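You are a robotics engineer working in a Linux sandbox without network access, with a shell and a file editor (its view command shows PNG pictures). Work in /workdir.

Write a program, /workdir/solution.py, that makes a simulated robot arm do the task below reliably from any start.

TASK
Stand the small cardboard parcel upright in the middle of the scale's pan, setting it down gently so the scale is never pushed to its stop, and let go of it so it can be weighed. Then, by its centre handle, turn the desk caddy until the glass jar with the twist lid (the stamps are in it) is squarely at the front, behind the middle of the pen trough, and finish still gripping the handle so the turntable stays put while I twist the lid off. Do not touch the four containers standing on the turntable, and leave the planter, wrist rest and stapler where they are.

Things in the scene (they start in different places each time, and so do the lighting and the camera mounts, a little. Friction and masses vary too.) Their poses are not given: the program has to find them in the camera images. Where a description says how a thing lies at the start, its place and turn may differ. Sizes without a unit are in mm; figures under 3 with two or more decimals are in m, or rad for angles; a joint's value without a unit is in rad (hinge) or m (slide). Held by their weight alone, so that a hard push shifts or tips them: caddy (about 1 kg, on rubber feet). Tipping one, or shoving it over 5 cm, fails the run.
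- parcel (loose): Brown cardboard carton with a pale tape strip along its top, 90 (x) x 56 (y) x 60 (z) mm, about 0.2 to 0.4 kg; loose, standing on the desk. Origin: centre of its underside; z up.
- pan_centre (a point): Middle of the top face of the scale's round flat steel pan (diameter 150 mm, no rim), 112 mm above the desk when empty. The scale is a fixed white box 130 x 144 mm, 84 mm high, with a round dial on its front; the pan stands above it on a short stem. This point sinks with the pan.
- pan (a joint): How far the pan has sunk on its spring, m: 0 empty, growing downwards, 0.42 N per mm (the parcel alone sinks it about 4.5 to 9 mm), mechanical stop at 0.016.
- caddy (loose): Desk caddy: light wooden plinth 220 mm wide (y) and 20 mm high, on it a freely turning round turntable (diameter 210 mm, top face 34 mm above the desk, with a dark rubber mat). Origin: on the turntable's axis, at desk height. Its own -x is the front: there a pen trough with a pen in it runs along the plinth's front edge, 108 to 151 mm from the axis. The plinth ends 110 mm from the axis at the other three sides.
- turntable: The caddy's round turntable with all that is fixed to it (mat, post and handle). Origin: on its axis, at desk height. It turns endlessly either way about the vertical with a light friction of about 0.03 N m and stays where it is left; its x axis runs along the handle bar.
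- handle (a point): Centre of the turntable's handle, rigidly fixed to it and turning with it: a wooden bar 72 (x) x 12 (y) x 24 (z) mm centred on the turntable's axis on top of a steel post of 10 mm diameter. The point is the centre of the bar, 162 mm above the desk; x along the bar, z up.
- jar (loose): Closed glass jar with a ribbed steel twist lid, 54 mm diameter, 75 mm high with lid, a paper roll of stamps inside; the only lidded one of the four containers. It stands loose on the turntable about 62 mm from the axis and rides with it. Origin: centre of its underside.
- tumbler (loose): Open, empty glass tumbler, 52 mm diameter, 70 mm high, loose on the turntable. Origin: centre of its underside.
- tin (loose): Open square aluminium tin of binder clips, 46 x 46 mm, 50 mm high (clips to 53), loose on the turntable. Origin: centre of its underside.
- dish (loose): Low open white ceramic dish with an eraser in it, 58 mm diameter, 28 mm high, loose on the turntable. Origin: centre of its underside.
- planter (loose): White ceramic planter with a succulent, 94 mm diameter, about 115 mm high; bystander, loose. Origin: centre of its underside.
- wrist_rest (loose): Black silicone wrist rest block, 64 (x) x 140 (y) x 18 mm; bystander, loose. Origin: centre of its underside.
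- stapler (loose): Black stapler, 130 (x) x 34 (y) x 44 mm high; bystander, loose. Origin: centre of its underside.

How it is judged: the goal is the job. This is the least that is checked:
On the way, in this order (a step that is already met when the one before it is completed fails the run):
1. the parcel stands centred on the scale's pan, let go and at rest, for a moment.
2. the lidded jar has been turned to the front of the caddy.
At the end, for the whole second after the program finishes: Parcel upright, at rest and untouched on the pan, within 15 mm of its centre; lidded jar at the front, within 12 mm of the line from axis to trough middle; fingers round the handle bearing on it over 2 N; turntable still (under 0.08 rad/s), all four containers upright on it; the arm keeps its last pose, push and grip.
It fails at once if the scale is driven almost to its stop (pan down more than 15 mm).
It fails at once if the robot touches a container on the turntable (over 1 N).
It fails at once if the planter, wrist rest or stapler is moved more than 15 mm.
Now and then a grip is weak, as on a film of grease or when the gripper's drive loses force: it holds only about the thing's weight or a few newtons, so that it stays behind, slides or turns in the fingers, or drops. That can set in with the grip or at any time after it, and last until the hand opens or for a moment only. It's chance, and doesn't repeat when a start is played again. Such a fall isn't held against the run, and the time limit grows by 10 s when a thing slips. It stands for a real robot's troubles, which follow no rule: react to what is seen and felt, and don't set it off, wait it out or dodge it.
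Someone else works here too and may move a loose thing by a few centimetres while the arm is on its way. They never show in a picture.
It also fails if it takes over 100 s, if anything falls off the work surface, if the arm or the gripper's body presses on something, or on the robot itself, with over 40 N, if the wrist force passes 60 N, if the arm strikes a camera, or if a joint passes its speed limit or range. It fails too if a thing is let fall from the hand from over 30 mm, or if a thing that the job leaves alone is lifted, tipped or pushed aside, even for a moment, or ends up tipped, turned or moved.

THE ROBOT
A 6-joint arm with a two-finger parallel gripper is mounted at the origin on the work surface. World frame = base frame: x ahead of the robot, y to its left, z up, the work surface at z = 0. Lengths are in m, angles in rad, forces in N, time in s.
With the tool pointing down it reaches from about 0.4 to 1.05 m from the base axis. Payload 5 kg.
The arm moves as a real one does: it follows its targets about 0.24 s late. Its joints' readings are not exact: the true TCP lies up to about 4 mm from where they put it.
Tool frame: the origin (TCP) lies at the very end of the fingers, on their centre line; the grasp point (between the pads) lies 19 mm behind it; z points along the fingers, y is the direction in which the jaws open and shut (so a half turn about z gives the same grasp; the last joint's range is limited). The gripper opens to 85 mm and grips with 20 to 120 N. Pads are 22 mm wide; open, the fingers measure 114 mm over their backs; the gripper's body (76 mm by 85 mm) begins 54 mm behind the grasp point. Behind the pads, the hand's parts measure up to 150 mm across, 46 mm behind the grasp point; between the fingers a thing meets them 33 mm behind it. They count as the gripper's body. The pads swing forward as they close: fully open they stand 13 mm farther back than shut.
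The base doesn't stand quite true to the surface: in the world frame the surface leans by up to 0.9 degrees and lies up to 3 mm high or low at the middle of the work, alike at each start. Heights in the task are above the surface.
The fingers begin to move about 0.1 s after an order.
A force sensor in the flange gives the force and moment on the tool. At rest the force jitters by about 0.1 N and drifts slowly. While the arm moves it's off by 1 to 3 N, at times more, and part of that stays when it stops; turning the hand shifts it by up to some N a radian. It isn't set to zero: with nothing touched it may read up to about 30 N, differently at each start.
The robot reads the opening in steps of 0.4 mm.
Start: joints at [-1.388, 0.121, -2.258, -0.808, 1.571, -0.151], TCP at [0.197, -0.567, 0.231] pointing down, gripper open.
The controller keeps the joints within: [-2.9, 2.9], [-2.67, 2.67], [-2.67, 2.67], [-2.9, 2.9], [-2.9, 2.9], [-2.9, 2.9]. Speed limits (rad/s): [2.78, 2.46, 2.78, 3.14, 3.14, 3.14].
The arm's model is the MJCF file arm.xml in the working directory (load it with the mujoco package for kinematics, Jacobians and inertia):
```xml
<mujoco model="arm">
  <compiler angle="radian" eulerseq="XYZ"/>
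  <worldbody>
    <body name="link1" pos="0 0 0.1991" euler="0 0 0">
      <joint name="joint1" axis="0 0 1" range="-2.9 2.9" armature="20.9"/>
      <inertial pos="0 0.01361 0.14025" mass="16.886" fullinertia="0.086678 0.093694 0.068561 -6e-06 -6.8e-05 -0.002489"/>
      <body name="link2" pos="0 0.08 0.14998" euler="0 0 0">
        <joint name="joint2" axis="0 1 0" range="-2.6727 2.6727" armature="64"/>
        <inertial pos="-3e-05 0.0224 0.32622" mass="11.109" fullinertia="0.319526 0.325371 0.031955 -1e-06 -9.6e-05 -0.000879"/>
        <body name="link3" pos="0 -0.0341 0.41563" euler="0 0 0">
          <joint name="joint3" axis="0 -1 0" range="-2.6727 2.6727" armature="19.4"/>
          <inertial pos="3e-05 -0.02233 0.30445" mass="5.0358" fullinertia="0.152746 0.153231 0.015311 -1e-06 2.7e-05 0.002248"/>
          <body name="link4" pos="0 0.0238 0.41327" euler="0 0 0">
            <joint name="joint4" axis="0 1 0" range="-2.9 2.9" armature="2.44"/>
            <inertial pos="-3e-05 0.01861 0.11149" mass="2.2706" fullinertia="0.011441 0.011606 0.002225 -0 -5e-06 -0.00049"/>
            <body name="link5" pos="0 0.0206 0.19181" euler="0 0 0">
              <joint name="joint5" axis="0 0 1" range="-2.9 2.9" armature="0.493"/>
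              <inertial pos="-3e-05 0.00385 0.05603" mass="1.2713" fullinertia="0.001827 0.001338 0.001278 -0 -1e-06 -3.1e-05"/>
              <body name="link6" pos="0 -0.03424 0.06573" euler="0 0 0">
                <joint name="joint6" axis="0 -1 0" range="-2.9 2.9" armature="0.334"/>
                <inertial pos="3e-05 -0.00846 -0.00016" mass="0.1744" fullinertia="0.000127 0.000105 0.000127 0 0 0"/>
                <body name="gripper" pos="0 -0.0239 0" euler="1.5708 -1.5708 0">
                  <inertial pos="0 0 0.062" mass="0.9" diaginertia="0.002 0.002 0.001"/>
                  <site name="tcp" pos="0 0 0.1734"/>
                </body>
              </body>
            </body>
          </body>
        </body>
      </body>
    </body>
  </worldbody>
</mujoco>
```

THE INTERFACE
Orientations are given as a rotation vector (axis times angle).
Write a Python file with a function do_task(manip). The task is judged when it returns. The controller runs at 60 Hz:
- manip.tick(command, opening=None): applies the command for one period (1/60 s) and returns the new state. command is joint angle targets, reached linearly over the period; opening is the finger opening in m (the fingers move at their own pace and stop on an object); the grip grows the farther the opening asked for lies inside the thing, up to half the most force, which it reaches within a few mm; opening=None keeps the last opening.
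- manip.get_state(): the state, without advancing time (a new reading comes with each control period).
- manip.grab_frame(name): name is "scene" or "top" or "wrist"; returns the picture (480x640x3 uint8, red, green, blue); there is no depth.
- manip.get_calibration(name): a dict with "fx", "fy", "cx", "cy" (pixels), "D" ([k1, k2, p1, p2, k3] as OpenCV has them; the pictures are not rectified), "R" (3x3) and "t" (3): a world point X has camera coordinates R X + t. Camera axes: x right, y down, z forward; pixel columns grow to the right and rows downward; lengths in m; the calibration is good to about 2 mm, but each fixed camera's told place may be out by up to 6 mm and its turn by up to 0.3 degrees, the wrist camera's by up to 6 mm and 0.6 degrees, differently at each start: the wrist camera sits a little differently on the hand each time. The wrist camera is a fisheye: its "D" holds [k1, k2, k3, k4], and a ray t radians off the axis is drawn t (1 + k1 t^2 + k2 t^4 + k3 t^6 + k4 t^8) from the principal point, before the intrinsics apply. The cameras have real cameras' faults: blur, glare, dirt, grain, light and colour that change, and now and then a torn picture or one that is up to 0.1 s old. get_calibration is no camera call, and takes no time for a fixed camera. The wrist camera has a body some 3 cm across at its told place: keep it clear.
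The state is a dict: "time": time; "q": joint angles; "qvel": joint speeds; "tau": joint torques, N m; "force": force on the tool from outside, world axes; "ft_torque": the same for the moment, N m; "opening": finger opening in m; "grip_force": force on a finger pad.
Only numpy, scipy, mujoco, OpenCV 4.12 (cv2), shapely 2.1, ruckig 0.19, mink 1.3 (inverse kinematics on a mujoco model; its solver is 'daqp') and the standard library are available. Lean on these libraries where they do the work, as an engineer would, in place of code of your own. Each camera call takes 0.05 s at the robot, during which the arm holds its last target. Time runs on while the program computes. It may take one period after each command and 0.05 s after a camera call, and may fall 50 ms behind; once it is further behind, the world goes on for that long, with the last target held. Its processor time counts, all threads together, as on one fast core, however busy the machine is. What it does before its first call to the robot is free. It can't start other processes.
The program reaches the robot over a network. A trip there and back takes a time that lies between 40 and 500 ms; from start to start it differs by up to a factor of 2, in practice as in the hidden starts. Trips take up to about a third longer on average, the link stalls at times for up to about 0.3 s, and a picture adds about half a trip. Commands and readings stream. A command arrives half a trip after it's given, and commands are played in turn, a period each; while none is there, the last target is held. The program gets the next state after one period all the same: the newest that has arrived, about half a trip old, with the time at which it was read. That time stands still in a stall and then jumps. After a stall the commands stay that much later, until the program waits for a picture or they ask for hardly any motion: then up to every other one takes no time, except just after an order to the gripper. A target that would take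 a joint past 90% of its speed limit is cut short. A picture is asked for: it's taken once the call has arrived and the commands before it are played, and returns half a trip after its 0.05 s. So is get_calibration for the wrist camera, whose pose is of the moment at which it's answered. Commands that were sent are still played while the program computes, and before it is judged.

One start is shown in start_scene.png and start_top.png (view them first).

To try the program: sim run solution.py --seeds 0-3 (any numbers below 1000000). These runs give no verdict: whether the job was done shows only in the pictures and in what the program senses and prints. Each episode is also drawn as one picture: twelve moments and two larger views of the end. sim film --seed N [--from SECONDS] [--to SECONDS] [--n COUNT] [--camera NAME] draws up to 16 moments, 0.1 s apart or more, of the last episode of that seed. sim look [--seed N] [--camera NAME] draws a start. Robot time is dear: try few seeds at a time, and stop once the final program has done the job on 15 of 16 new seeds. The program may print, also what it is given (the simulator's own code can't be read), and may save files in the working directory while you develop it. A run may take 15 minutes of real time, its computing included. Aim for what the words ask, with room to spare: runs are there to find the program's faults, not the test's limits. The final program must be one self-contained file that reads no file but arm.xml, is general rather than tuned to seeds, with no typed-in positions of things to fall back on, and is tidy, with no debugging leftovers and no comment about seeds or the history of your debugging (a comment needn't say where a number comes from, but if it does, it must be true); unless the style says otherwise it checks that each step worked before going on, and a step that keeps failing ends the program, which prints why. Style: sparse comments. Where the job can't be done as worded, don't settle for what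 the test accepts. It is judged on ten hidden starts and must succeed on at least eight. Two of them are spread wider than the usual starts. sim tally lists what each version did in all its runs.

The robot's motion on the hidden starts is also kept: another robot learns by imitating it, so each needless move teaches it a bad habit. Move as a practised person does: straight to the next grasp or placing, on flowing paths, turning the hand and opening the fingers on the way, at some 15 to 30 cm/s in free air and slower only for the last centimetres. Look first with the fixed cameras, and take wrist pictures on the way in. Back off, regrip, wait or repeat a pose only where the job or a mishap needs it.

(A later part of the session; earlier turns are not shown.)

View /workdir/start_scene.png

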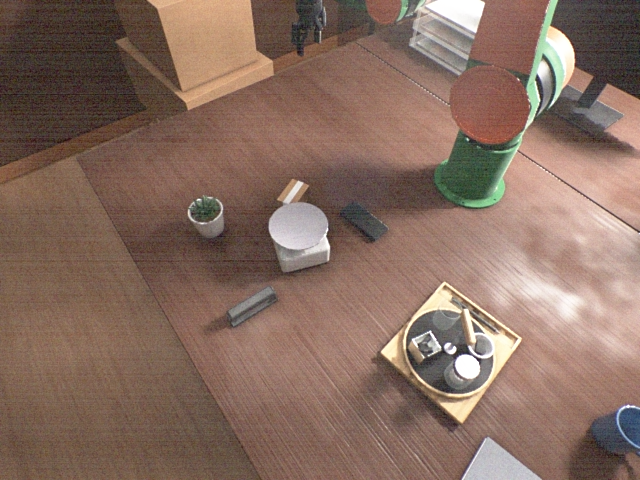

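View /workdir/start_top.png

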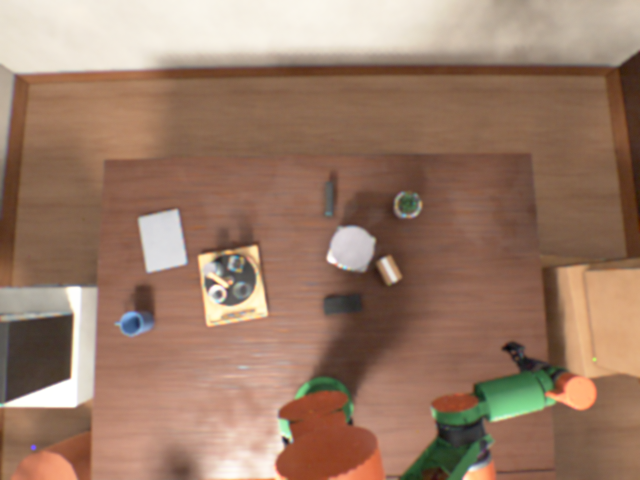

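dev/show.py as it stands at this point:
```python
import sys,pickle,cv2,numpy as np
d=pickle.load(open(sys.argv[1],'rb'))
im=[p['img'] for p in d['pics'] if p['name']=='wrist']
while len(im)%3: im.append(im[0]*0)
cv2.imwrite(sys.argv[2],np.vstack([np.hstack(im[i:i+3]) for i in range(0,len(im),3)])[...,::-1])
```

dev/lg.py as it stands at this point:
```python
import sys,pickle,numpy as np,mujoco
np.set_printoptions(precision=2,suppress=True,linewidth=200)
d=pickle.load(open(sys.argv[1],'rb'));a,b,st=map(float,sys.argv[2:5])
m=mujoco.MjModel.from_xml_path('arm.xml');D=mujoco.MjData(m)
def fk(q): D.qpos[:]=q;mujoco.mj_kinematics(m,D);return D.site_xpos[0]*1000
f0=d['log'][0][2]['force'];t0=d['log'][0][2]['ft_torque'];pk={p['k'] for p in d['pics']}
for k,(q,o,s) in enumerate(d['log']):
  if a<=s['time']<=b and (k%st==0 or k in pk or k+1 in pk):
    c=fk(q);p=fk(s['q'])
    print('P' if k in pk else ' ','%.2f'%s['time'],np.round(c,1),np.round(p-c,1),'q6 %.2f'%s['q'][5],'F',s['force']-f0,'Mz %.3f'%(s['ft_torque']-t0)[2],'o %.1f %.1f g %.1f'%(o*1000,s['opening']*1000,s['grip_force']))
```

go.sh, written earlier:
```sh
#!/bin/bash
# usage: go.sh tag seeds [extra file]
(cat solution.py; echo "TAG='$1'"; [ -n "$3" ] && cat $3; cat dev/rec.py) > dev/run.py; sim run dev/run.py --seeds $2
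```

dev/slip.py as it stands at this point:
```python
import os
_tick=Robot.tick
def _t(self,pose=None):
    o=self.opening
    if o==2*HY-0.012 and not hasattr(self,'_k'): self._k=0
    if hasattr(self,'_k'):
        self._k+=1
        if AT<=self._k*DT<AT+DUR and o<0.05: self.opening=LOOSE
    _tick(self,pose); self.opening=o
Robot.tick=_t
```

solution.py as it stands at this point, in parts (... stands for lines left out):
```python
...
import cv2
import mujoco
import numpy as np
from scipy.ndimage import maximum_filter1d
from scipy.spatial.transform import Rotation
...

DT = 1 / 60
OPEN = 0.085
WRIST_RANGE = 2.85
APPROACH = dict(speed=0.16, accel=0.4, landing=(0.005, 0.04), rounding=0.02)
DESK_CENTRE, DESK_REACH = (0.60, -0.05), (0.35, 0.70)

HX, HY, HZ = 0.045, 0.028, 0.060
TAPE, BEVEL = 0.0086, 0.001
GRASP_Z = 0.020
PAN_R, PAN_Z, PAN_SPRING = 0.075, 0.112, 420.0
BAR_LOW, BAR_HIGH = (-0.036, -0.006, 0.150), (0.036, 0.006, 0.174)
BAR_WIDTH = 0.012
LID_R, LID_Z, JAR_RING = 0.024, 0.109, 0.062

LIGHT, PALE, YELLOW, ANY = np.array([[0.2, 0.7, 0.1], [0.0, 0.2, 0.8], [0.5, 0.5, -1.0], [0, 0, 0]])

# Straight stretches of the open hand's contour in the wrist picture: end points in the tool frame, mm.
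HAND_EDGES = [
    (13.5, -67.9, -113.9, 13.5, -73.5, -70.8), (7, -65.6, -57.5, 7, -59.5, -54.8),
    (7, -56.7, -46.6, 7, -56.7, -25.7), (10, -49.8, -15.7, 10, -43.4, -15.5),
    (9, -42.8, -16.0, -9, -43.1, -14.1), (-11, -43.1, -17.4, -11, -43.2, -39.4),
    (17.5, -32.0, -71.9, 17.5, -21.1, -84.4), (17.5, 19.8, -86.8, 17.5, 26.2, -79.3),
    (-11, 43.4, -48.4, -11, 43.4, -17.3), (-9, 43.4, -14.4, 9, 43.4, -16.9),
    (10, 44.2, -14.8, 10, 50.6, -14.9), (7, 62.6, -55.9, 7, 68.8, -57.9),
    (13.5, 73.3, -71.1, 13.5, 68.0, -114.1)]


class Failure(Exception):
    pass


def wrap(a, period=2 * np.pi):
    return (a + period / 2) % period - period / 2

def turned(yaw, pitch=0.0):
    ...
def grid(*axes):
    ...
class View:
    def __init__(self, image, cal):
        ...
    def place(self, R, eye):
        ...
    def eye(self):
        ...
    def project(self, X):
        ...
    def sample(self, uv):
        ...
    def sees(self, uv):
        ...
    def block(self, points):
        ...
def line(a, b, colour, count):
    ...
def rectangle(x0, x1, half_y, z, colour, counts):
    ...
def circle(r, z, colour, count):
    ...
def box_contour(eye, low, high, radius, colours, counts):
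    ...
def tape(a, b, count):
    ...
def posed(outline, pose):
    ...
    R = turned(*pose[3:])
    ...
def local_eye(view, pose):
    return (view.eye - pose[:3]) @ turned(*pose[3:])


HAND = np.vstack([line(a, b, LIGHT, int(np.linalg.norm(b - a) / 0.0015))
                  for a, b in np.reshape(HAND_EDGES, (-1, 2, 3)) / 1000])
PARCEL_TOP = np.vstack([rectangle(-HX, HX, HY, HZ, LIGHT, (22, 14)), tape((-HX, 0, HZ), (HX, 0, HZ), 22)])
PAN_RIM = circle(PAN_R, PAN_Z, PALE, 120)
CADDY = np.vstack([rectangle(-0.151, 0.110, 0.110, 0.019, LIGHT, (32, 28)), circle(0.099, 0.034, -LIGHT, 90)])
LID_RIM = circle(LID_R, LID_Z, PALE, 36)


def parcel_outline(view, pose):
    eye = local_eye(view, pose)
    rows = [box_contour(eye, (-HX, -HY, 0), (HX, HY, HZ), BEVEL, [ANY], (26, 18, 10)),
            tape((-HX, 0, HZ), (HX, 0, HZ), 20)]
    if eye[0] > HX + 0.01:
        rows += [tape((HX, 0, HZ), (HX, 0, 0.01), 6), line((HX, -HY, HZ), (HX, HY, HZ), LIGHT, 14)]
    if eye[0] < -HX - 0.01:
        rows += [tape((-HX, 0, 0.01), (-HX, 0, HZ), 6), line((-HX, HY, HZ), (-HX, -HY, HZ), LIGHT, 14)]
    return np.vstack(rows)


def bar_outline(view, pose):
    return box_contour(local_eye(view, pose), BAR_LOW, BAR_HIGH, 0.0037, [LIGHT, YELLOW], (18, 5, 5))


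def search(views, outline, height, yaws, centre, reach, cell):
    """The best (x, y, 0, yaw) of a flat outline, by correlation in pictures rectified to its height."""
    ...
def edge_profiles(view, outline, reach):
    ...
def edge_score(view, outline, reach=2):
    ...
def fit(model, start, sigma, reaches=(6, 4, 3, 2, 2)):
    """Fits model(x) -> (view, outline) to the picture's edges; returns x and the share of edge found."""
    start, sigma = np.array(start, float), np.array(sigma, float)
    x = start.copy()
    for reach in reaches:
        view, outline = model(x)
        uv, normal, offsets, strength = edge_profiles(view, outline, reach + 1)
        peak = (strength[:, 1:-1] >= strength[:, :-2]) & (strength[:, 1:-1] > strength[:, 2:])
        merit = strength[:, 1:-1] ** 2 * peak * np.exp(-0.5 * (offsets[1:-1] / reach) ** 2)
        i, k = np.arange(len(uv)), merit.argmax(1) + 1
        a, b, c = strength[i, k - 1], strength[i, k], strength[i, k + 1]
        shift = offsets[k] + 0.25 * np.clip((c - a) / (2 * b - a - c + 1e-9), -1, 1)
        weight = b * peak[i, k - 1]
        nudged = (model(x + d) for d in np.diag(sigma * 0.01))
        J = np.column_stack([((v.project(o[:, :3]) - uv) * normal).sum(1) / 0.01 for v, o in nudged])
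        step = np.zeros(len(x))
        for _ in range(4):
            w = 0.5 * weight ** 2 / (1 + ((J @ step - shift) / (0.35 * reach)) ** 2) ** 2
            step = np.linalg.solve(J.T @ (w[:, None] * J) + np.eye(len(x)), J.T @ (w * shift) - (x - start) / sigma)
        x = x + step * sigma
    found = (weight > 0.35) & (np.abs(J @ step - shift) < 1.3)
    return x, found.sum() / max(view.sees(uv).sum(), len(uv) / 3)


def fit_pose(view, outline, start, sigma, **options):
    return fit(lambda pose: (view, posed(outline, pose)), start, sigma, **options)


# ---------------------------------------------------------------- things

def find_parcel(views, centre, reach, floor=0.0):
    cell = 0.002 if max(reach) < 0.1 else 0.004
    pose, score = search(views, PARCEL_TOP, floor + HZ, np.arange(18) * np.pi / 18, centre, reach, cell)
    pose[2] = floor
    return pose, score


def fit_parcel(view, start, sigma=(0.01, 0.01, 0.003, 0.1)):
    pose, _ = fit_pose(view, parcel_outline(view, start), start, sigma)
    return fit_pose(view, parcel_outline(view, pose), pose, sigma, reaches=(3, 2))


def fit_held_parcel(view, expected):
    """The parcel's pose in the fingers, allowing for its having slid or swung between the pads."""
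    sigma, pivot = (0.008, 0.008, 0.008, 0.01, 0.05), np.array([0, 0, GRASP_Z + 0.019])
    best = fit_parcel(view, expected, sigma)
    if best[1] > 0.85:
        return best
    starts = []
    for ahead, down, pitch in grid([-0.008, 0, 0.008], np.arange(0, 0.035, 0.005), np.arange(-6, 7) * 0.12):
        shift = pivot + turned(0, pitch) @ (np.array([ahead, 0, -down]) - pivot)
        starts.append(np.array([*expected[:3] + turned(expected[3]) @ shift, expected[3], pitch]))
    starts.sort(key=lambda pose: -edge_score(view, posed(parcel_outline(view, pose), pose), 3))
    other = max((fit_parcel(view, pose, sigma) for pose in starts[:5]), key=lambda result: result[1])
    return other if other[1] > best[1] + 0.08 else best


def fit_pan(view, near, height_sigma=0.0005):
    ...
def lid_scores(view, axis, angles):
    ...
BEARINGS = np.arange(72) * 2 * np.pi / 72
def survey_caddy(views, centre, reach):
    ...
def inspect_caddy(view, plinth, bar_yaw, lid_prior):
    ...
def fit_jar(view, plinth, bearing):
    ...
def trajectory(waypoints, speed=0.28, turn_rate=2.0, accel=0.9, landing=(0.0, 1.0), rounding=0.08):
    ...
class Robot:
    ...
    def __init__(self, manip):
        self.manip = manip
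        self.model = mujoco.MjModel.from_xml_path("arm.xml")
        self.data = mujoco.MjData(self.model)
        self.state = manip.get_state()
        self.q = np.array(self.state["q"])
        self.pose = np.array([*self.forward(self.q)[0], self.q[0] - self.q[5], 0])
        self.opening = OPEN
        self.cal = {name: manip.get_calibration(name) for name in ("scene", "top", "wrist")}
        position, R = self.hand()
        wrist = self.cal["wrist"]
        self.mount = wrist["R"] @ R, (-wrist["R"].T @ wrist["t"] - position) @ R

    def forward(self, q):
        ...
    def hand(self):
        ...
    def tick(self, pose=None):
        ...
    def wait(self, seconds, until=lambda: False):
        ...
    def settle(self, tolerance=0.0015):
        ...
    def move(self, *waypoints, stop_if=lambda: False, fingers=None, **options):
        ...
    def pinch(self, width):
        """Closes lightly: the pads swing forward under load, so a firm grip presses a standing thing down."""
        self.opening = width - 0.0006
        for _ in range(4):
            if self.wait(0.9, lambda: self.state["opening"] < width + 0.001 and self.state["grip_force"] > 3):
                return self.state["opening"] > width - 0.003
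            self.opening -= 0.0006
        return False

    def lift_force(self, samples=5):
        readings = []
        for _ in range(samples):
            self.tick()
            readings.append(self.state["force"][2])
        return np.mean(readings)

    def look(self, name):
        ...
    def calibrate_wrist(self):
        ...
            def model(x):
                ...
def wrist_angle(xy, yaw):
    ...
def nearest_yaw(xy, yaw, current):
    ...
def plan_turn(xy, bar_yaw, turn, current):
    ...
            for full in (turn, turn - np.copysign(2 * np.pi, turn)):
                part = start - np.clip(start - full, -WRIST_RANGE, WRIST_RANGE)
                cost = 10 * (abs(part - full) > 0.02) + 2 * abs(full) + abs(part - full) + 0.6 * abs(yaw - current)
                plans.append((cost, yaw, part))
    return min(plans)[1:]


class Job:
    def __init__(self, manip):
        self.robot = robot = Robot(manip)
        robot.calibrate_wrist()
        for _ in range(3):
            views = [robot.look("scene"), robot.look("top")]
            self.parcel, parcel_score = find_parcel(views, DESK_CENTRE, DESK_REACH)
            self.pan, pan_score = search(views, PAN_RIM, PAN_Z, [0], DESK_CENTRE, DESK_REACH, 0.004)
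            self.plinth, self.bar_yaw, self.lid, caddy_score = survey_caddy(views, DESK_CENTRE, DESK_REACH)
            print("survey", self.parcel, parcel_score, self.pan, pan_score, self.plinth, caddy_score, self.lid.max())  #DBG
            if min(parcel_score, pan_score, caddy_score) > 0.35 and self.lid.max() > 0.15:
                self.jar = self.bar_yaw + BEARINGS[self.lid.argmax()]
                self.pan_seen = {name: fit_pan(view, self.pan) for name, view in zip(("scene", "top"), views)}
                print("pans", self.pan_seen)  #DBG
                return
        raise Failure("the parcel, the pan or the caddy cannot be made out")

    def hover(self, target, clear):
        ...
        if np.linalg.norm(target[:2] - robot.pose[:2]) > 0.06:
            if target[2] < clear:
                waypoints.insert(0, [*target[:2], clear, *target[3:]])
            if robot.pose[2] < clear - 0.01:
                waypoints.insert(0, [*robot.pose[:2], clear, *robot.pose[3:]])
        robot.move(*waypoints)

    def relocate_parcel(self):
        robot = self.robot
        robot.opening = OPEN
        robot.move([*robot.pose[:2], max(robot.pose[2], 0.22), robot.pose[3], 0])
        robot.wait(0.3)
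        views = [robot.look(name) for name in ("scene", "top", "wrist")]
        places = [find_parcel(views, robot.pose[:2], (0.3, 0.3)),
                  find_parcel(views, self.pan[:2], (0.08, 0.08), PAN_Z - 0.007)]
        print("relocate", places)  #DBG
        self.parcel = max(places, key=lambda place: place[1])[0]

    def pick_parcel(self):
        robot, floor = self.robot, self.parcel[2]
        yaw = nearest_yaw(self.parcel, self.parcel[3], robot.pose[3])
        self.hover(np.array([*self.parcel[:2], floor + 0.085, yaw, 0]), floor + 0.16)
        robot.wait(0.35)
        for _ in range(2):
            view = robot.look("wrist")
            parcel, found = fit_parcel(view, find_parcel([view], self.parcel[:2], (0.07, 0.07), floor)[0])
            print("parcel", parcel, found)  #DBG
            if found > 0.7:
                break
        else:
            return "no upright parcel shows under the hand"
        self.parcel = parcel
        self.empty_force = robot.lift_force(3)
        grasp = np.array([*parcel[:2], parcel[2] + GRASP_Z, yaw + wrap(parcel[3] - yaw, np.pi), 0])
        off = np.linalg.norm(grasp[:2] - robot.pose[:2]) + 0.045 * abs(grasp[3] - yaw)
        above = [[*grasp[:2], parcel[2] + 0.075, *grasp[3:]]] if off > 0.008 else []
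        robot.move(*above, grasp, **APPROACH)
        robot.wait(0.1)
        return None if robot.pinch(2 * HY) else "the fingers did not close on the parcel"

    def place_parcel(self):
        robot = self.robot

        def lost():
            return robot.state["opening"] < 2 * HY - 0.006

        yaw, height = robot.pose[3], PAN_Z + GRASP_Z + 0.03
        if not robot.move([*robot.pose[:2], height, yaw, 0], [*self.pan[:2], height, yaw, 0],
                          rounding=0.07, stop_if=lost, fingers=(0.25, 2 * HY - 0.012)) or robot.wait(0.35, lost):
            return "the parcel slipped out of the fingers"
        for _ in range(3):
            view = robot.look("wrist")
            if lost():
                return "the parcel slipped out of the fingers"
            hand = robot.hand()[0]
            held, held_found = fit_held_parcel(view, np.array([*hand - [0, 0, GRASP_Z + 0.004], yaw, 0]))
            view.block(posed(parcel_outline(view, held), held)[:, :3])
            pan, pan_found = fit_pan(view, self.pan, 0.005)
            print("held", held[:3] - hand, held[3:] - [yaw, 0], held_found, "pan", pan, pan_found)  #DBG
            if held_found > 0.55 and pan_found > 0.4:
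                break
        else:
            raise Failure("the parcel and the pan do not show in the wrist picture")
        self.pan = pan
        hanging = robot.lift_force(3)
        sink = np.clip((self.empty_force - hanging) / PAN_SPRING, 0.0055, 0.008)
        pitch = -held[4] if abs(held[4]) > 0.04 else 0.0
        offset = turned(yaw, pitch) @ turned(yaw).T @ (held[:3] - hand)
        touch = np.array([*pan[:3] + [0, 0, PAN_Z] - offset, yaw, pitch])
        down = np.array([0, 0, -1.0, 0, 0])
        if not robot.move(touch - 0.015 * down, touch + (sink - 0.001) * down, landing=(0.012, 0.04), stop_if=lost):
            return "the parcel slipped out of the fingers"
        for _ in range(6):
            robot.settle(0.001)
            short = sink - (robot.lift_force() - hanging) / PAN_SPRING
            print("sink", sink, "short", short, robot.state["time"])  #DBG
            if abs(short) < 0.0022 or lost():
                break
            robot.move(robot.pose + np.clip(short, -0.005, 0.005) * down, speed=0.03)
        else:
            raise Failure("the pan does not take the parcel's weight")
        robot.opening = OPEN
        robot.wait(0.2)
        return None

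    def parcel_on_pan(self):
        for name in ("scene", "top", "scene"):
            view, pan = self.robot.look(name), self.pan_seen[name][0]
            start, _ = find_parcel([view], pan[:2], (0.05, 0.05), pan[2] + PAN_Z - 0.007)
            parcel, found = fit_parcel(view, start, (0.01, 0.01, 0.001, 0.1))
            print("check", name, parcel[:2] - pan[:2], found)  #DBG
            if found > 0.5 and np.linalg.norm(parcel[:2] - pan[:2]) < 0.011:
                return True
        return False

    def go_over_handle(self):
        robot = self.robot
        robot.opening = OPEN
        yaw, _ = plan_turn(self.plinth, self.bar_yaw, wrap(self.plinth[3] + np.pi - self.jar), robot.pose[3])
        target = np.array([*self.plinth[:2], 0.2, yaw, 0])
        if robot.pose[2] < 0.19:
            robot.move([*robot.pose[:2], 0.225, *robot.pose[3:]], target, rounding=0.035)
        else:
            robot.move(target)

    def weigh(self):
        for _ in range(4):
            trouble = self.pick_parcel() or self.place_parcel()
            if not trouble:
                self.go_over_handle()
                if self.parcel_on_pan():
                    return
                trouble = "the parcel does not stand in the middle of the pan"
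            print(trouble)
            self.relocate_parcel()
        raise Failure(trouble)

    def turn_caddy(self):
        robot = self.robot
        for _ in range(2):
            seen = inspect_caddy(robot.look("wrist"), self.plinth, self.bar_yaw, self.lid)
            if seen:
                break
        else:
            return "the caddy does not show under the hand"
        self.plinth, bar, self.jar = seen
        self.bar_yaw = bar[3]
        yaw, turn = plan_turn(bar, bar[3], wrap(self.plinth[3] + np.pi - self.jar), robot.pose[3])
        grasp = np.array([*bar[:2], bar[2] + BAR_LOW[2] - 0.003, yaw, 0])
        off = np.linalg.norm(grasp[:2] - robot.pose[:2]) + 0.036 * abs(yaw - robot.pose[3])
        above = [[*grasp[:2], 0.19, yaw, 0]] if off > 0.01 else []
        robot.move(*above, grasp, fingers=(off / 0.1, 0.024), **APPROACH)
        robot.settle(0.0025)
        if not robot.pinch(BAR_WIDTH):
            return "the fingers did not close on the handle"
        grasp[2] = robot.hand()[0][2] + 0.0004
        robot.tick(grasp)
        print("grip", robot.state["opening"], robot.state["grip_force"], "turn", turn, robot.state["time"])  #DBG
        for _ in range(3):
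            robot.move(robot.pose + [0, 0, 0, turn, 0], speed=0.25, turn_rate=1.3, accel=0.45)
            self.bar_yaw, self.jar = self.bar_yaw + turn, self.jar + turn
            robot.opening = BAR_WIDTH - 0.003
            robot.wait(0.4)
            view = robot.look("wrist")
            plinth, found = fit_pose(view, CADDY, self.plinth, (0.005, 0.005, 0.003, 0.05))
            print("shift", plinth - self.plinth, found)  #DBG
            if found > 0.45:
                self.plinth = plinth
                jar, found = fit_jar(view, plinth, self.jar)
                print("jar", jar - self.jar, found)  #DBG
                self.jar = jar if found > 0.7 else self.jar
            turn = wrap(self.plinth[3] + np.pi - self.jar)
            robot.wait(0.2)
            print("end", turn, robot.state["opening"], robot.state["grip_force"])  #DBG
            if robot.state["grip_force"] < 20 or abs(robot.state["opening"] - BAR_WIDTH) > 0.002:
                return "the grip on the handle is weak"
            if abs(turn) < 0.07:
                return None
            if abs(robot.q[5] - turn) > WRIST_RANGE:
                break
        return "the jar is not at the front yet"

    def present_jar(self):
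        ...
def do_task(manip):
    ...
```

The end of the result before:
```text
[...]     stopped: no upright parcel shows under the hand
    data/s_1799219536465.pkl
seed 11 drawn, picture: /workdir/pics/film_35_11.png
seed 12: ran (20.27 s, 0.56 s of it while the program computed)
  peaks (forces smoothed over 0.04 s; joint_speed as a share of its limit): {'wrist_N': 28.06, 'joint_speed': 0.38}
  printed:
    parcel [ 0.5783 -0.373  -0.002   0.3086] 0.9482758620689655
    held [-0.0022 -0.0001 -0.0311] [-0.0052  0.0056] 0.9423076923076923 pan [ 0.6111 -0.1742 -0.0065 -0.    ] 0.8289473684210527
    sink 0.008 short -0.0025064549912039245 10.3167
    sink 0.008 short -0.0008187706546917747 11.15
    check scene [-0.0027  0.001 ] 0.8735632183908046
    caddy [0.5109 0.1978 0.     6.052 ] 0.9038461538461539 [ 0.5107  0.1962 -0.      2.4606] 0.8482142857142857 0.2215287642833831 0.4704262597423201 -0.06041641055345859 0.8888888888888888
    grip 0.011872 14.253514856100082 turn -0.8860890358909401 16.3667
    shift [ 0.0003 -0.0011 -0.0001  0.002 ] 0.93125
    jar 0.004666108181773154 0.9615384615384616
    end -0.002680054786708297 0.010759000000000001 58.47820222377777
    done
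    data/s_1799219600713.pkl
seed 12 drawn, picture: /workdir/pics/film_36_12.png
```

```bash
cd /workdir; python dev/show.py data/s_1799219347708.pkl pics/a.png; python dev/show.py data/s_1799219453174.pkl pics/b.png; python dev/show.py data/s_1799219536465.pkl pics/c.png; python -c "
import cv2,numpy as np
cv2.imwrite('pics/a.png',np.vstack([cv2.imread('pics/%s.png'%k)[:n] for k,n in (('a',480),('c',480),('b',480))]))"; python dev/lg.py data/s_1799219600713.pkl 13.5 20 10
```

View /workdir/pics/a.png

```text
  13.56 [514.  202.9 200. ] [ 24.7 -86.    8.5] q6 0.59 F [ 0.77 -2.68  0.96] Mz -0.291 o 85.0 85.0 g 0.0
P 14.67 [514.  202.9 200. ] [ 0.1 -0.3  0.1] q6 1.00 F [ 0.11 -0.73  0.19] Mz -0.161 o 85.0 85.0 g 0.0
  14.78 [513.6 202.1 198.7] [0.5 0.7 1.4] q6 1.00 F [-0.05 -0.96  0.5 ] Mz -0.132 o 24.0 85.0 g 0.0
  14.96 [511.7 198.3 189.2] [ 2.3  4.6 10.8] q6 1.00 F [-0.05 -0.84  0.33] Mz -0.153 o 24.0 85.0 g 0.0
  15.16 [510.8 196.3 168.5] [ 3.8  6.7 31.8] q6 0.99 F [-0.73 -0.29 -0.12] Mz -0.150 o 24.0 77.2 g 0.0
  15.32 [510.7 196.2 153.5] [ 3.8  5.6 44.4] q6 0.96 F [ 0.88 -0.62  0.59] Mz -0.156 o 24.0 54.9 g 0.0
  15.47 [510.7 196.2 147.3] [ 2.2  2.6 40.4] q6 0.92 F [0.27 0.4  0.94] Mz -0.163 o 24.0 31.5 g 0.0
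  15.63 [510.7 196.2 147. ] [ 0.3  0.6 21.4] q6 0.89 F [-0.08 -0.82  0.74] Mz -0.151 o 24.0 24.1 g 0.0
  15.82 [510.7 196.2 147. ] [-1.  -0.1  4.8] q6 0.89 F [-0.41 -1.01 -0.24] Mz -0.175 o 24.0 24.1 g 0.0
  15.97 [510.7 196.2 147. ] [-0.3  0.   1.7] q6 0.88 F [-0.22 -0.55  0.22] Mz -0.175 o 11.4 24.1 g 0.0
  16.16 [510.7 196.2 147. ] [0.7 0.2 2.3] q6 0.88 F [-0.35 -0.79  0.61] Mz -0.177 o 11.4 24.1 g 0.0
  16.32 [510.7 196.2 147. ] [0.4 0.1 1.3] q6 0.88 F [ 0.06 -0.67  0.75] Mz -0.193 o 11.4 15.6 g 0.0
  16.49 [510.7 196.2 148.4] [ 0.6 -0.1 -0.4] q6 0.88 F [-16.16  -5.85  23.14] Mz -0.154 o 11.4 11.9 g 16.7
  16.62 [510.7 196.2 148.4] [ 0.6 -0.1 -0.4] q6 0.88 F [-16.12  -5.97  23.08] Mz -0.191 o 11.4 11.9 g 16.7
  16.82 [510.7 196.2 148.4] [ 0.4 -0.1 -0.4] q6 0.88 F [-6.77 -4.18 12.29] Mz -0.190 o 11.4 11.9 g 15.8
  16.98 [510.7 196.2 148.4] [ 0.1 -0.2 -0.3] q6 0.91 F [ 5.3  -2.24 -1.11] Mz -0.144 o 11.4 11.9 g 15.0
  17.12 [510.7 196.2 148.4] [ 0.1 -0.3 -0.2] q6 0.96 F [ 5.96 -1.22 -2.64] Mz -0.111 o 11.4 11.9 g 14.9
  17.30 [510.7 196.2 148.4] [ 0.  -0.3 -0.3] q6 1.09 F [ 3.03 -2.36 -1.7 ] Mz -0.061 o 11.4 11.9 g 15.1
  17.48 [510.7 196.2 148.4] [-0.  -0.4 -0.3] q6 1.28 F [-2.4  -5.19  1.93] Mz 0.012 o 11.4 11.9 g 15.5
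  17.65 [510.7 196.2 148.4] [-0.1 -0.4 -0.3] q6 1.47 F [-8.06 -6.52  5.93] Mz 0.051 o 11.4 11.9 g 16.0
  17.81 [510.7 196.2 148.4] [-0.1 -0.3 -0.3] q6 1.61 F [-11.76  -7.55   8.38] Mz 0.079 o 9.0 11.9 g 16.4
  17.99 [510.7 196.2 148.4] [-0.1 -0.4 -0.3] q6 1.71 F [-10.5   -5.37   9.4 ] Mz 0.080 o 9.0 11.9 g 16.4
  18.12 [510.7 196.2 148.4] [-0.1 -0.4 -0.3] q6 1.74 F [-15.01  -6.63  18.16] Mz 0.086 o 9.0 10.8 g 59.0
P 18.56 [510.7 196.2 148.4] [-0.1 -0.3 -0.2] q6 1.77 F [-11.13  -4.31   8.91] Mz 0.066 o 9.0 10.8 g 58.5
  18.57 [510.7 196.2 148.4] [-0.1 -0.3 -0.2] q6 1.77 F [-11.11  -4.39   9.01] Mz 0.094 o 9.0 10.8 g 58.5
  18.73 [510.7 196.2 148.4] [-0.  -0.3 -0.2] q6 1.77 F [-11.07  -4.26   9.01] Mz 0.087 o 9.0 10.8 g 58.5
```

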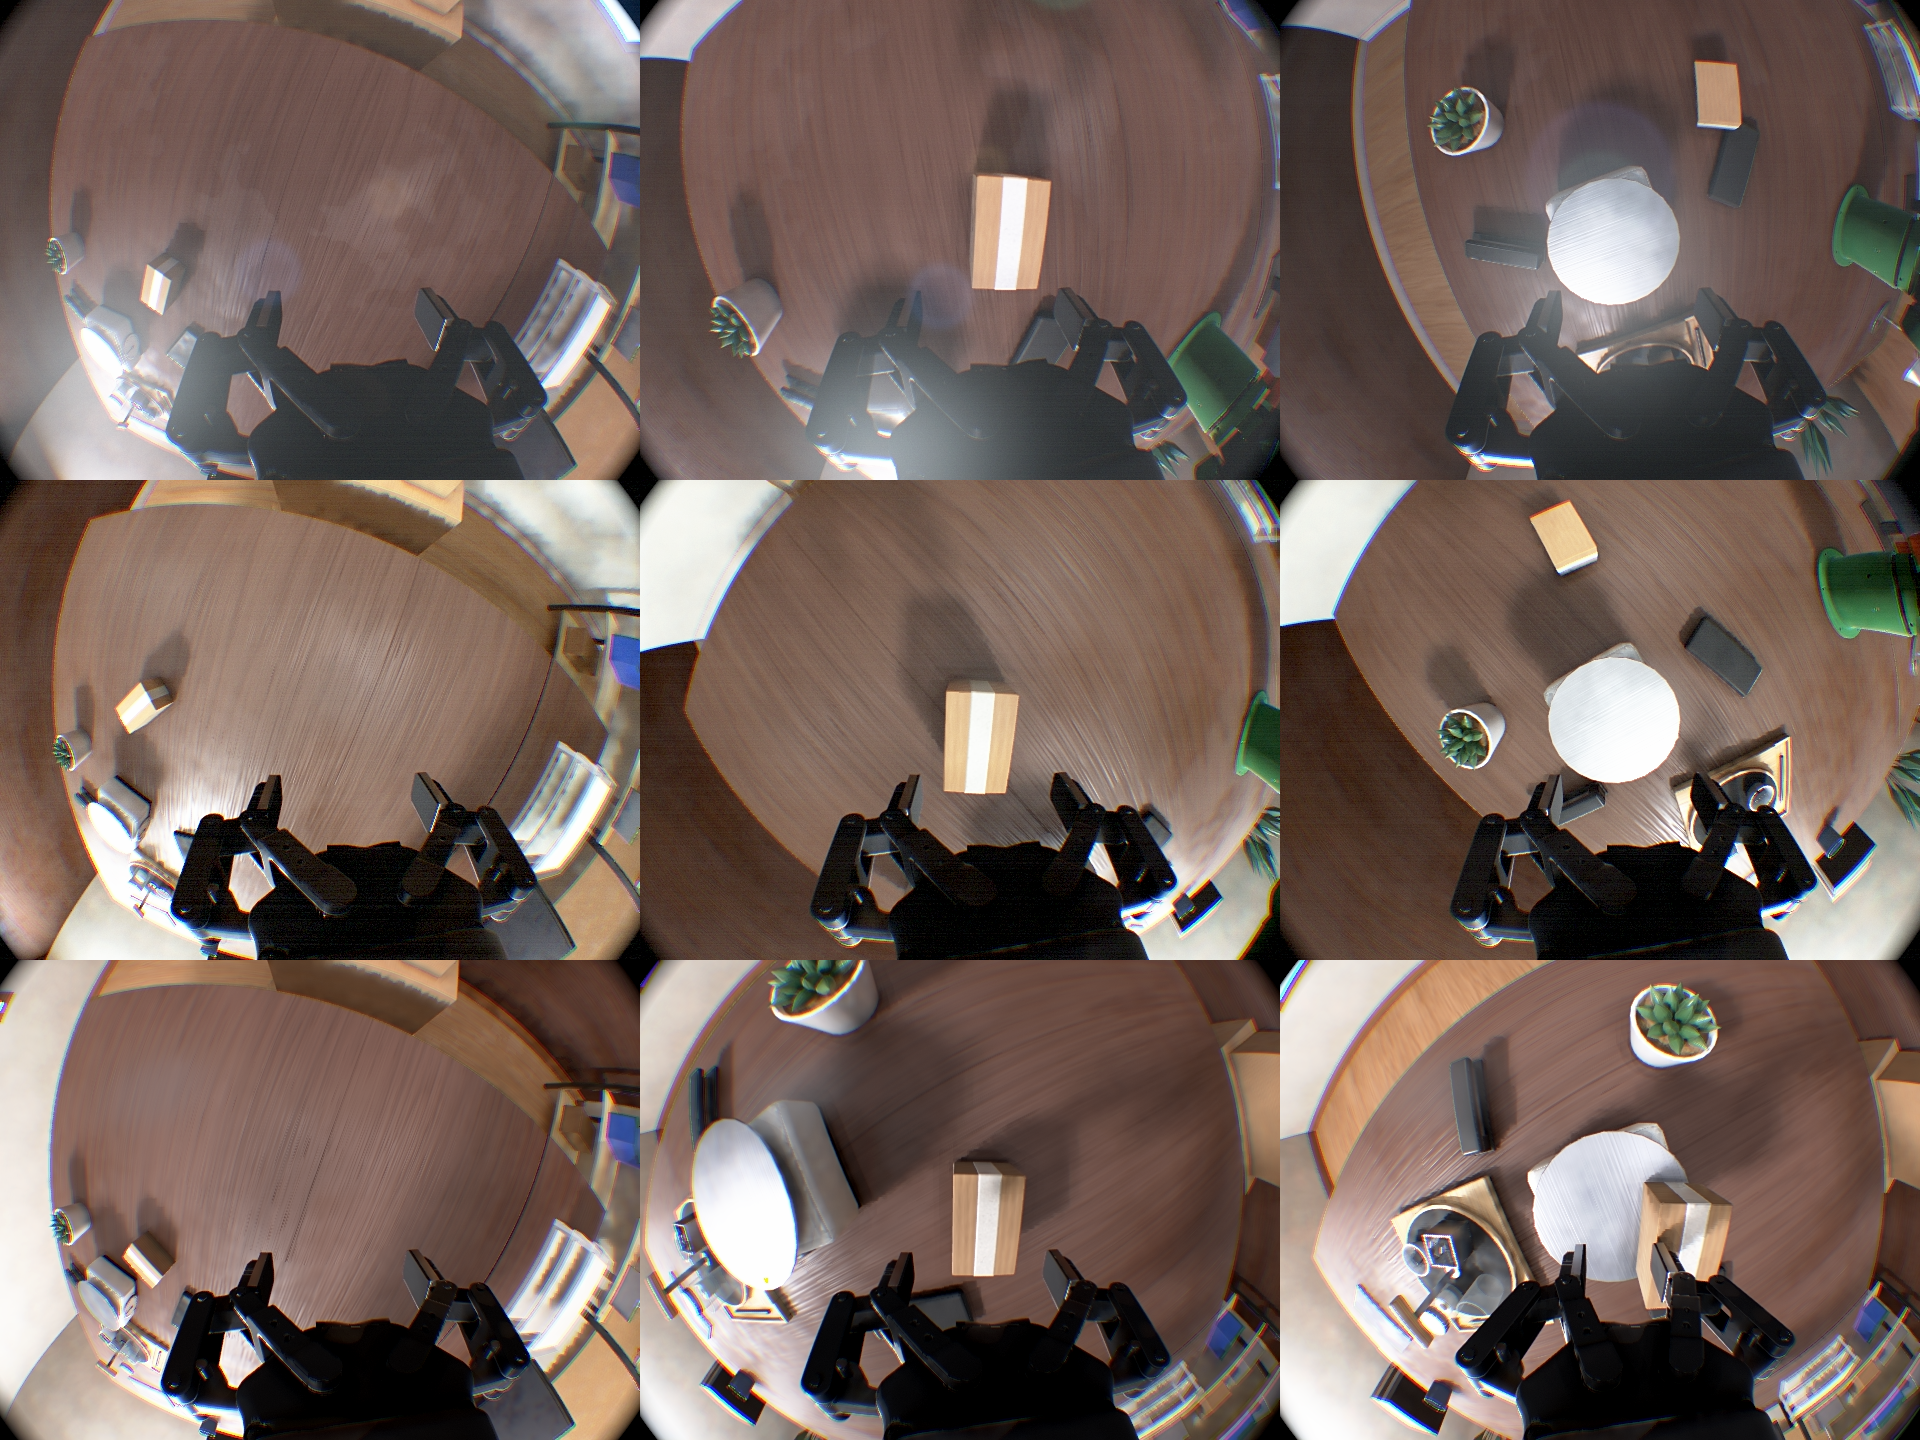

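```bash
cd /workdir; python - <<'E'
s=open('solution.py').read()
def rep(a,b):
    global s
    assert s.count(a)==1,a
    s=s.replace(a,b)
def cut(a,b,new):
    global s
    i=s.index(a);j=s.index(b,i);s=s[:i]+new+s[j:]
rep('import cv2\n','from collections import namedtuple\n\nimport cv2\n')
rep("HX, HY, HZ = 0.045, 0.028, 0.060\n","""# How the parcel lies: half length, half width, height, and whether tape runs along the upper face.
Lie = namedtuple("Lie", "hx hy height taped")
UPRIGHT, ON_END, ON_SIDE = Lie(0.045, 0.028, 0.060, True), Lie(0.030, 0.028, 0.090, True), Lie(0.045, 0.030, 0.056, False)
""")
rep("GRASP_Z = 0.020\n","GRASP_DEPTH, PAD_BACK = 0.040, 0.022\n")
rep("PAN_R, PAN_Z, PAN_SPRING = 0.075, 0.112, 420.0\n","PAN_R, PAN_Z, LOADED_PAN_Z, PAN_SPRING = 0.075, 0.112, 0.105, 420.0\n")
cut("PARCEL_TOP =","PAN_RIM =","")
cut("def parcel_outline","def bar_outline",'''def parcel_outline(view, pose, lie=UPRIGHT):
    hx, hy, top, taped = lie
    eye = local_eye(view, pose)
    rows = [box_contour(eye, (-hx, -hy, 0), (hx, hy, top), BEVEL, [ANY], (26, 18, 10))]
    if taped:
        rows.append(tape((-hx, 0, top), (hx, 0, top), 20))
    if abs(eye[0]) > hx + 0.01:
        x, y = np.sign(eye[0]) * np.array([hx, hy])
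        rows.append(line((x, -y, top), (x, y, top), LIGHT, 14))
        if lie is UPRIGHT:
            rows.append(tape(*[(x, 0, top), (x, 0, 0.01)][::int(np.sign(x))], 6))
    return np.vstack(rows)


''')
cut("def find_parcel","def fit_held_parcel",'''def find_parcel(views, centre, reach, floor=0.0, lie=UPRIGHT):
    hx, hy, top, taped = lie
    face = [rectangle(-hx, hx, hy, top, LIGHT, (22, 14))] + taped * [tape((-hx, 0, top), (hx, 0, top), 22)]
    cell = 0.002 if max(reach) < 0.1 else 0.004
    pose, score = search(views, np.vstack(face), floor + top, np.arange(18) * np.pi / 18, centre, reach, cell)
    pose[2] = floor
    return pose, score


def fit_parcel(view, start, sigma=(0.01, 0.01, 0.003, 0.1), lie=UPRIGHT):
    pose, _ = fit_pose(view, parcel_outline(view, start, lie), start, sigma)
    return fit_pose(view, parcel_outline(view, pose, lie), pose, sigma, reaches=(3, 2))


def find_fallen_parcel(view, centre, pan):
    """The parcel's pose and lie, on the desk or on the pan, or None."""
    best, best_merit = None, 0.0
    for lie in (UPRIGHT, ON_END, ON_SIDE):
        for middle, reach, floor in ((centre, 0.3, 0.0), (pan[:2], 0.075, LOADED_PAN_Z)):
            rough, _ = find_parcel([view], middle, (reach, reach), floor, lie)
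            start, score = find_parcel([view], rough[:2], (0.012, 0.012), floor, lie)
            pose, found = fit_parcel(view, start, lie=lie)
            print("  fallen", lie, pose, score, found)  #DBG
            on_pan = np.linalg.norm(pose[:2] - pan[:2]) < PAN_R + 0.01
            merit = found + score + 0.25 * lie.taped
            if on_pan == (floor > 0) and found > 0.72 and score > 0.4 and merit > best_merit:
                best, best_merit = (pose, lie), merit
    return best


''')
rep("np.array([0, 0, GRASP_Z + 0.019])","np.array([0, 0, UPRIGHT.height - GRASP_DEPTH + PAD_BACK])")
cut("        for _ in range(4):\n            if self.wait(0.9","    def lift_force",'''        for inside in (0.0006, 0.0015, 0.005):
            self.opening = width - inside
            if self.wait(1.0, lambda: self.state["opening"] < width + 0.001 and self.state["grip_force"] > 3):
                self.width = self.state["opening"]
                return True
        return False

    def lost(self):
        return self.state["opening"] < self.width - 0.005

    def carry(self, *waypoints, **options):
        """Tightens the grip once the load is off the ground; returns False if it drops."""
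        return self.move(*waypoints, stop_if=self.lost, fingers=(0.25, self.width - 0.012), **options)

    def release(self):
        self.opening = OPEN
        self.wait(0.2)

''')
rep("        self.opening = width - 0.0006\n","")
rep("        self.opening = OPEN\n        self.cal","        self.opening = self.width = OPEN\n        self.cal")
rep("class Job:",'''def room_from_pan(grasp, pan):
    """The gap between the pan's rim and the open hand's linkage and body."""
    offset = np.abs((pan[:3] - grasp[:3]) @ turned(grasp[3]))[:2]
    return min(np.linalg.norm((offset - half).clip(0)) for half in ([0.018, 0.073], [0.038, 0.043])) - PAN_R


class Job:''')
rep("""                self.jar = self.bar_yaw + BEARINGS[self.lid.argmax()]
""","""                self.jar = self.bar_yaw + BEARINGS[self.lid.argmax()]
                self.lie, self.free_spot = UPRIGHT, (self.parcel[:2] + robot.pose[:2]) / 2
""")
cut("    def relocate_parcel","        self.pan = pan\n",'''    def relocate_parcel(self):
        robot = self.robot
        robot.opening = OPEN
        self.hover(np.array([*robot.pose[:2], max(robot.pose[2], 0.22), robot.pose[3], 0]), 0.22)
        for share in (None, 0.5, 0.0):
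            if share is not None:
                xy = self.parcel[:2] + share * (self.pan[:2] - self.parcel[:2])
                robot.move([*xy, 0.26, wrist_angle(xy, 0) + (share - 0.25) * 4, 0])
            robot.settle(0.004)
            seen = find_fallen_parcel(robot.look("wrist"), robot.pose[:2], self.pan)
            if seen:
                self.parcel, self.lie = seen
                return
        raise Failure("the parcel cannot be found lying flat on the desk or the pan")

    def sight_parcel(self):
        """Brings the open hand over the parcel and measures its pose, with yaw as the hand will take it."""
        robot, floor, lie = self.robot, self.parcel[2], self.lie
        yaw = nearest_yaw(self.parcel, self.parcel[3], robot.pose[3])
        target = np.array([*self.parcel[:2], floor + lie.height + 0.025, yaw, 0])
        if room_from_pan(target, self.pan) < 0.015:
            target[2] = max(target[2], PAN_Z + 0.015)
        self.hover(target, max(target[2], 0.16, 0.2 * (robot.pose[2] > 0.19 and floor > 0.05)))
        robot.wait(0.35)
        for _ in range(2):
            self.view = robot.look("wrist")
            start, _ = find_parcel([self.view], self.parcel[:2], (0.07, 0.07), floor, lie)
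            parcel, found = fit_parcel(self.view, start, lie=lie)
            print("parcel", parcel, found)  #DBG
            if found > 0.68:
                self.parcel = np.append(parcel[:3], yaw + wrap(parcel[3] - yaw, np.pi))
                return None
        return "the parcel is not where it was expected"

    def grasp_parcel(self):
        """Takes the parcel from above, off its middle only if the scale is in the way."""
        robot, (x, y, floor, yaw), lie = self.robot, self.parcel, self.lie
        grasps = [np.array([x + d * np.cos(yaw), y + d * np.sin(yaw), floor + lie.height - GRASP_DEPTH, yaw, 0])
                  for d in np.array([0, 0.5, -0.5, 1, -1]) * (lie.hx - 0.018)]
        grasp = grasps[0]
        if floor < PAN_Z / 2:
            grasp = max(grasps, key=lambda pose: min(room_from_pan(pose, self.pan), 0.008))
            if room_from_pan(grasp, self.pan) < 0:
                raise Failure("the parcel lies too close to the scale for the hand")
        self.empty_force = robot.lift_force(3)
        self.in_hand = (self.parcel[:3] - grasp[:3] - [0, 0, 0.004]) @ turned(yaw)
        off = np.linalg.norm(grasp[:2] - robot.pose[:2]) + lie.hx * abs(yaw - robot.pose[3])
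        above = [[*grasp[:2], robot.pose[2] - 0.01, yaw, 0]] if off > 0.008 else []
        robot.move(*above, grasp, **APPROACH)
        robot.wait(0.1)
        return None if robot.pinch(2 * lie.hy) else MISSED

    def right_parcel(self):
        """One step towards standing a fallen parcel up, worked in a free spot with the jaws opening radially."""
        robot, spot, lie = self.robot, self.free_spot, self.lie
        outward = wrist_angle(spot, 0)
        yaw = self.parcel[3]
        if np.linalg.norm(self.parcel[:2] - spot) > 0.05 or abs(wrap(yaw - outward + np.pi / 2, np.pi)) > 0.15:
            if self.grasp_parcel():
                return MISSED
            yaw = nearest_yaw(spot, outward + np.pi / 2, yaw)
            place = np.array([*spot, lie.height - GRASP_DEPTH + 0.005, yaw, 0])
            clear = max(robot.pose[2], place[2]) + 0.035
            if not robot.carry([*robot.pose[:2], clear, *robot.pose[3:]], [*spot, clear, yaw, 0], place,
                               landing=(0.015, 0.04), rounding=0.02):
                return SLIPPED
            robot.settle(0.004)
            robot.release()
            self.parcel = np.array([*spot, 0, yaw])
            return None
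        if lie is ON_SIDE:
            return self.roll_parcel(-1, outward, ON_END)
        face = posed(tape((lie.hx, 0, lie.height - 0.005), (lie.hx, 0, 0.01), 15), self.parcel)
        print("tape face", edge_score(self.view, face))  #DBG
        return self.roll_parcel(1 if edge_score(self.view, face) > 0.45 else -1, yaw, UPRIGHT)

    def roll_parcel(self, side, end_yaw, end_lie):
        """Turns the face at the hand's +x or -x side upwards, holding the edge it shares with the upper face."""
        robot, (x, y, floor, yaw) = self.robot, self.parcel

        def edge_hold(lie, lean, heading, back=0.0, up=0.0):
            pitch = lean * np.pi / 4
            pads = [x, y, floor + up] + turned(heading) @ [lean * (lie.hx - 0.016), 0, lie.height - 0.016]
            return np.array([*pads + turned(heading, pitch)[:, 2] * (back - PAD_BACK), heading, pitch])

        robot.move(edge_hold(self.lie, side, yaw, back=0.07), edge_hold(self.lie, side, yaw), **APPROACH)
        robot.settle(0.004)
        if not robot.pinch(2 * self.lie.hy):
            robot.release()
            robot.move(edge_hold(self.lie, side, yaw, back=0.07))
            return MISSED
        if not robot.carry(edge_hold(self.lie, side, yaw, up=0.06), edge_hold(end_lie, -side, end_yaw, up=0.05),
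                           edge_hold(end_lie, -side, end_yaw, up=0.004), speed=0.2, turn_rate=1.2,
                           landing=(0.015, 0.04), rounding=0.03):
            return SLIPPED
        robot.settle(0.003)
        robot.release()
        robot.move(edge_hold(end_lie, -side, end_yaw, back=0.07))
        self.parcel[3], self.lie = end_yaw + np.pi / 2 * (end_lie is ON_END), end_lie
        return None

    def place_parcel(self):
        robot = self.robot
        yaw = robot.pose[3]
        over = np.array([*self.pan[:2], PAN_Z + 0.026, yaw, 0]) - [*turned(yaw) @ self.in_hand, 0, 0]
        if not robot.carry([*robot.pose[:2], *over[2:]], over, rounding=0.07) or robot.wait(0.35, robot.lost):
            return SLIPPED
        for _ in range(3):
            view = robot.look("wrist")
            if robot.lost():
                return SLIPPED
            hand = robot.hand()[0]
            held, held_found = fit_held_parcel(view, np.array([*hand + turned(yaw) @ self.in_hand, yaw, 0]))
            view.block(posed(parcel_outline(view, held), held)[:, :3])
            pan, pan_found = fit_pan(view, self.pan, 0.005)
            print("held", held[:3] - hand, held[3:] - [yaw, 0], held_found, "pan", pan, pan_found)  #DBG
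            if held_found > 0.55 and pan_found > 0.4:
                break
        else:
            raise Failure("the parcel and the pan do not show in the wrist picture")
''')
rep("""stop_if=lost):
            return "the parcel slipped out of the fingers\"""","""
                          stop_if=robot.lost):
            return SLIPPED""")
s=s.replace("(0.012, 0.04), \n","(0.012, 0.04),\n")
rep("< 0.0022 or lost():","< 0.0022 or robot.lost():")
rep("""        robot.opening = OPEN
        robot.wait(0.2)
        return None
""","""        robot.release()
        return None
""")
rep("pan[2] + PAN_Z - 0.007)","LOADED_PAN_Z)")
cut("    def weigh(self)","    def turn_caddy",'''    def weigh(self):
        mishaps = 0
        while True:
            trouble = self.sight_parcel()
            if not trouble and self.lie is not UPRIGHT:
                trouble = self.right_parcel()
                mishaps += 0.25
            elif not trouble:
                if np.linalg.norm(self.parcel[:2] - self.pan[:2]) > 0.007:
                    trouble = self.grasp_parcel() or self.place_parcel()
                if not trouble:
                    self.go_over_handle()
                    if self.parcel_on_pan():
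                        return
                    trouble = "the parcel does not stand in the middle of the pan"
            mishaps += bool(trouble)
            if mishaps > 5:
                raise Failure(trouble or "the parcel cannot be stood upright")
            if trouble:
                print(trouble)
                self.relocate_parcel()

''')
rep("class Failure(",'''MISSED, SLIPPED = "the fingers did not close on the parcel", "the parcel slipped out of the fingers"


class Failure(''')
s=s.replace("68.0, -114.1)]\n\n\nMISSED","68.0, -114.1)]\n\nMISSED")
open('solution.py','w').write(s)
E
sed -i 's/o==2\*HY-0.012 and/0.04<o<0.046 and/; s/^import os//' dev/slip.py
cat > dev/sl.sh <<'E'
#!/bin/bash
(echo "AT,DUR,LOOSE=$2"; cat dev/slip.py) > dev/s.py; dev/go.sh s $1 dev/s.py | grep -v "mount\|survey\|pans\|^[0-9] run"
E
chmod +x dev/sl.sh; dev/sl.sh 11 1.3,0.3,0.058
```

```text
seed 11: ran (53.9 s, 0.95 s of it while the program computed)
  peaks (forces smoothed over 0.04 s; joint_speed as a share of its limit): {'wrist_N': 34.32, 'joint_speed': 0.63}
  printed:
    parcel [ 0.5143 -0.4564 -0.0087  0.8307] 0.9022988505747126
    the parcel slipped out of the fingers
      fallen Lie(hx=0.045, hy=0.028, height=0.06, taped=True) [ 0.4731 -0.2606 -0.001   2.9533] 0.49811442144985857 0.5202702702702703
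      fallen Lie(hx=0.045, hy=0.028, height=0.06, taped=True) [ 0.5429 -0.1819  0.1051  1.5615] 0.24871842614535628 0.14189189189189189
      fallen Lie(hx=0.03, hy=0.028, height=0.09, taped=True) [ 0.4694 -0.258  -0.0007  2.9969] 0.47498426766231144 0.4074074074074074
      fallen Lie(hx=0.03, hy=0.028, height=0.09, taped=True) [ 0.5444 -0.1601  0.1061  0.056 ] 0.2555653637853162 0.18243243243243243
      fallen Lie(hx=0.045, hy=0.03, height=0.056, taped=False) [ 0.4722 -0.2609 -0.0017  2.995 ] 0.8193498187594943 0.8442622950819673
      fallen Lie(hx=0.045, hy=0.03, height=0.056, taped=False) [ 0.5631 -0.1939  0.104   2.9116] 0.3687520556979709 0.4166666666666667
    parcel [ 0.4759 -0.2637 -0.0032  3.005 ] 0.9754098360655737
    parcel [ 0.3533 -0.5069 -0.008   0.4657] 0.9836065573770492
    parcel [ 0.3544 -0.5101 -0.0077  0.4206] 0.9012345679012346
    tape face 0.6406613258011834
    parcel [ 0.3528 -0.511  -0.0073  0.4081] 0.9655172413793104
    held [-0.0007  0.0006 -0.0233] [ 0.0027 -0.0113] 0.9207920792079208 pan [ 0.5836 -0.1509 -0.0041 -0.    ] 0.9358974358974359
    sink 0.005868619202551088 short 0.0009346837082690827 43.0083
    check scene [0.0009 0.0007] 0.9655172413793104
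    caddy [ 0.5372  0.1809 -0.0002  5.9581] 0.8952380952380953 [ 0.5364  0.1797 -0.0003  1.7619] 0.7678571428571429 0.5977372001788219 0.6605290071278112 -0.00818882851691427 1.0
    grip 0.011872 15.37218153476715 turn -2.3405895250497073 49.1333
    shift [-0.0023 -0.0012  0.0006 -0.0081] 0.9235668789808917
    jar 0.0 0.0
    end -0.008138232908766696 0.010759000000000001 58.418827056884766
    done
    data/s_1799219919812.pkl
seed 11 drawn, picture: /workdir/pics/film_37_11.png
```

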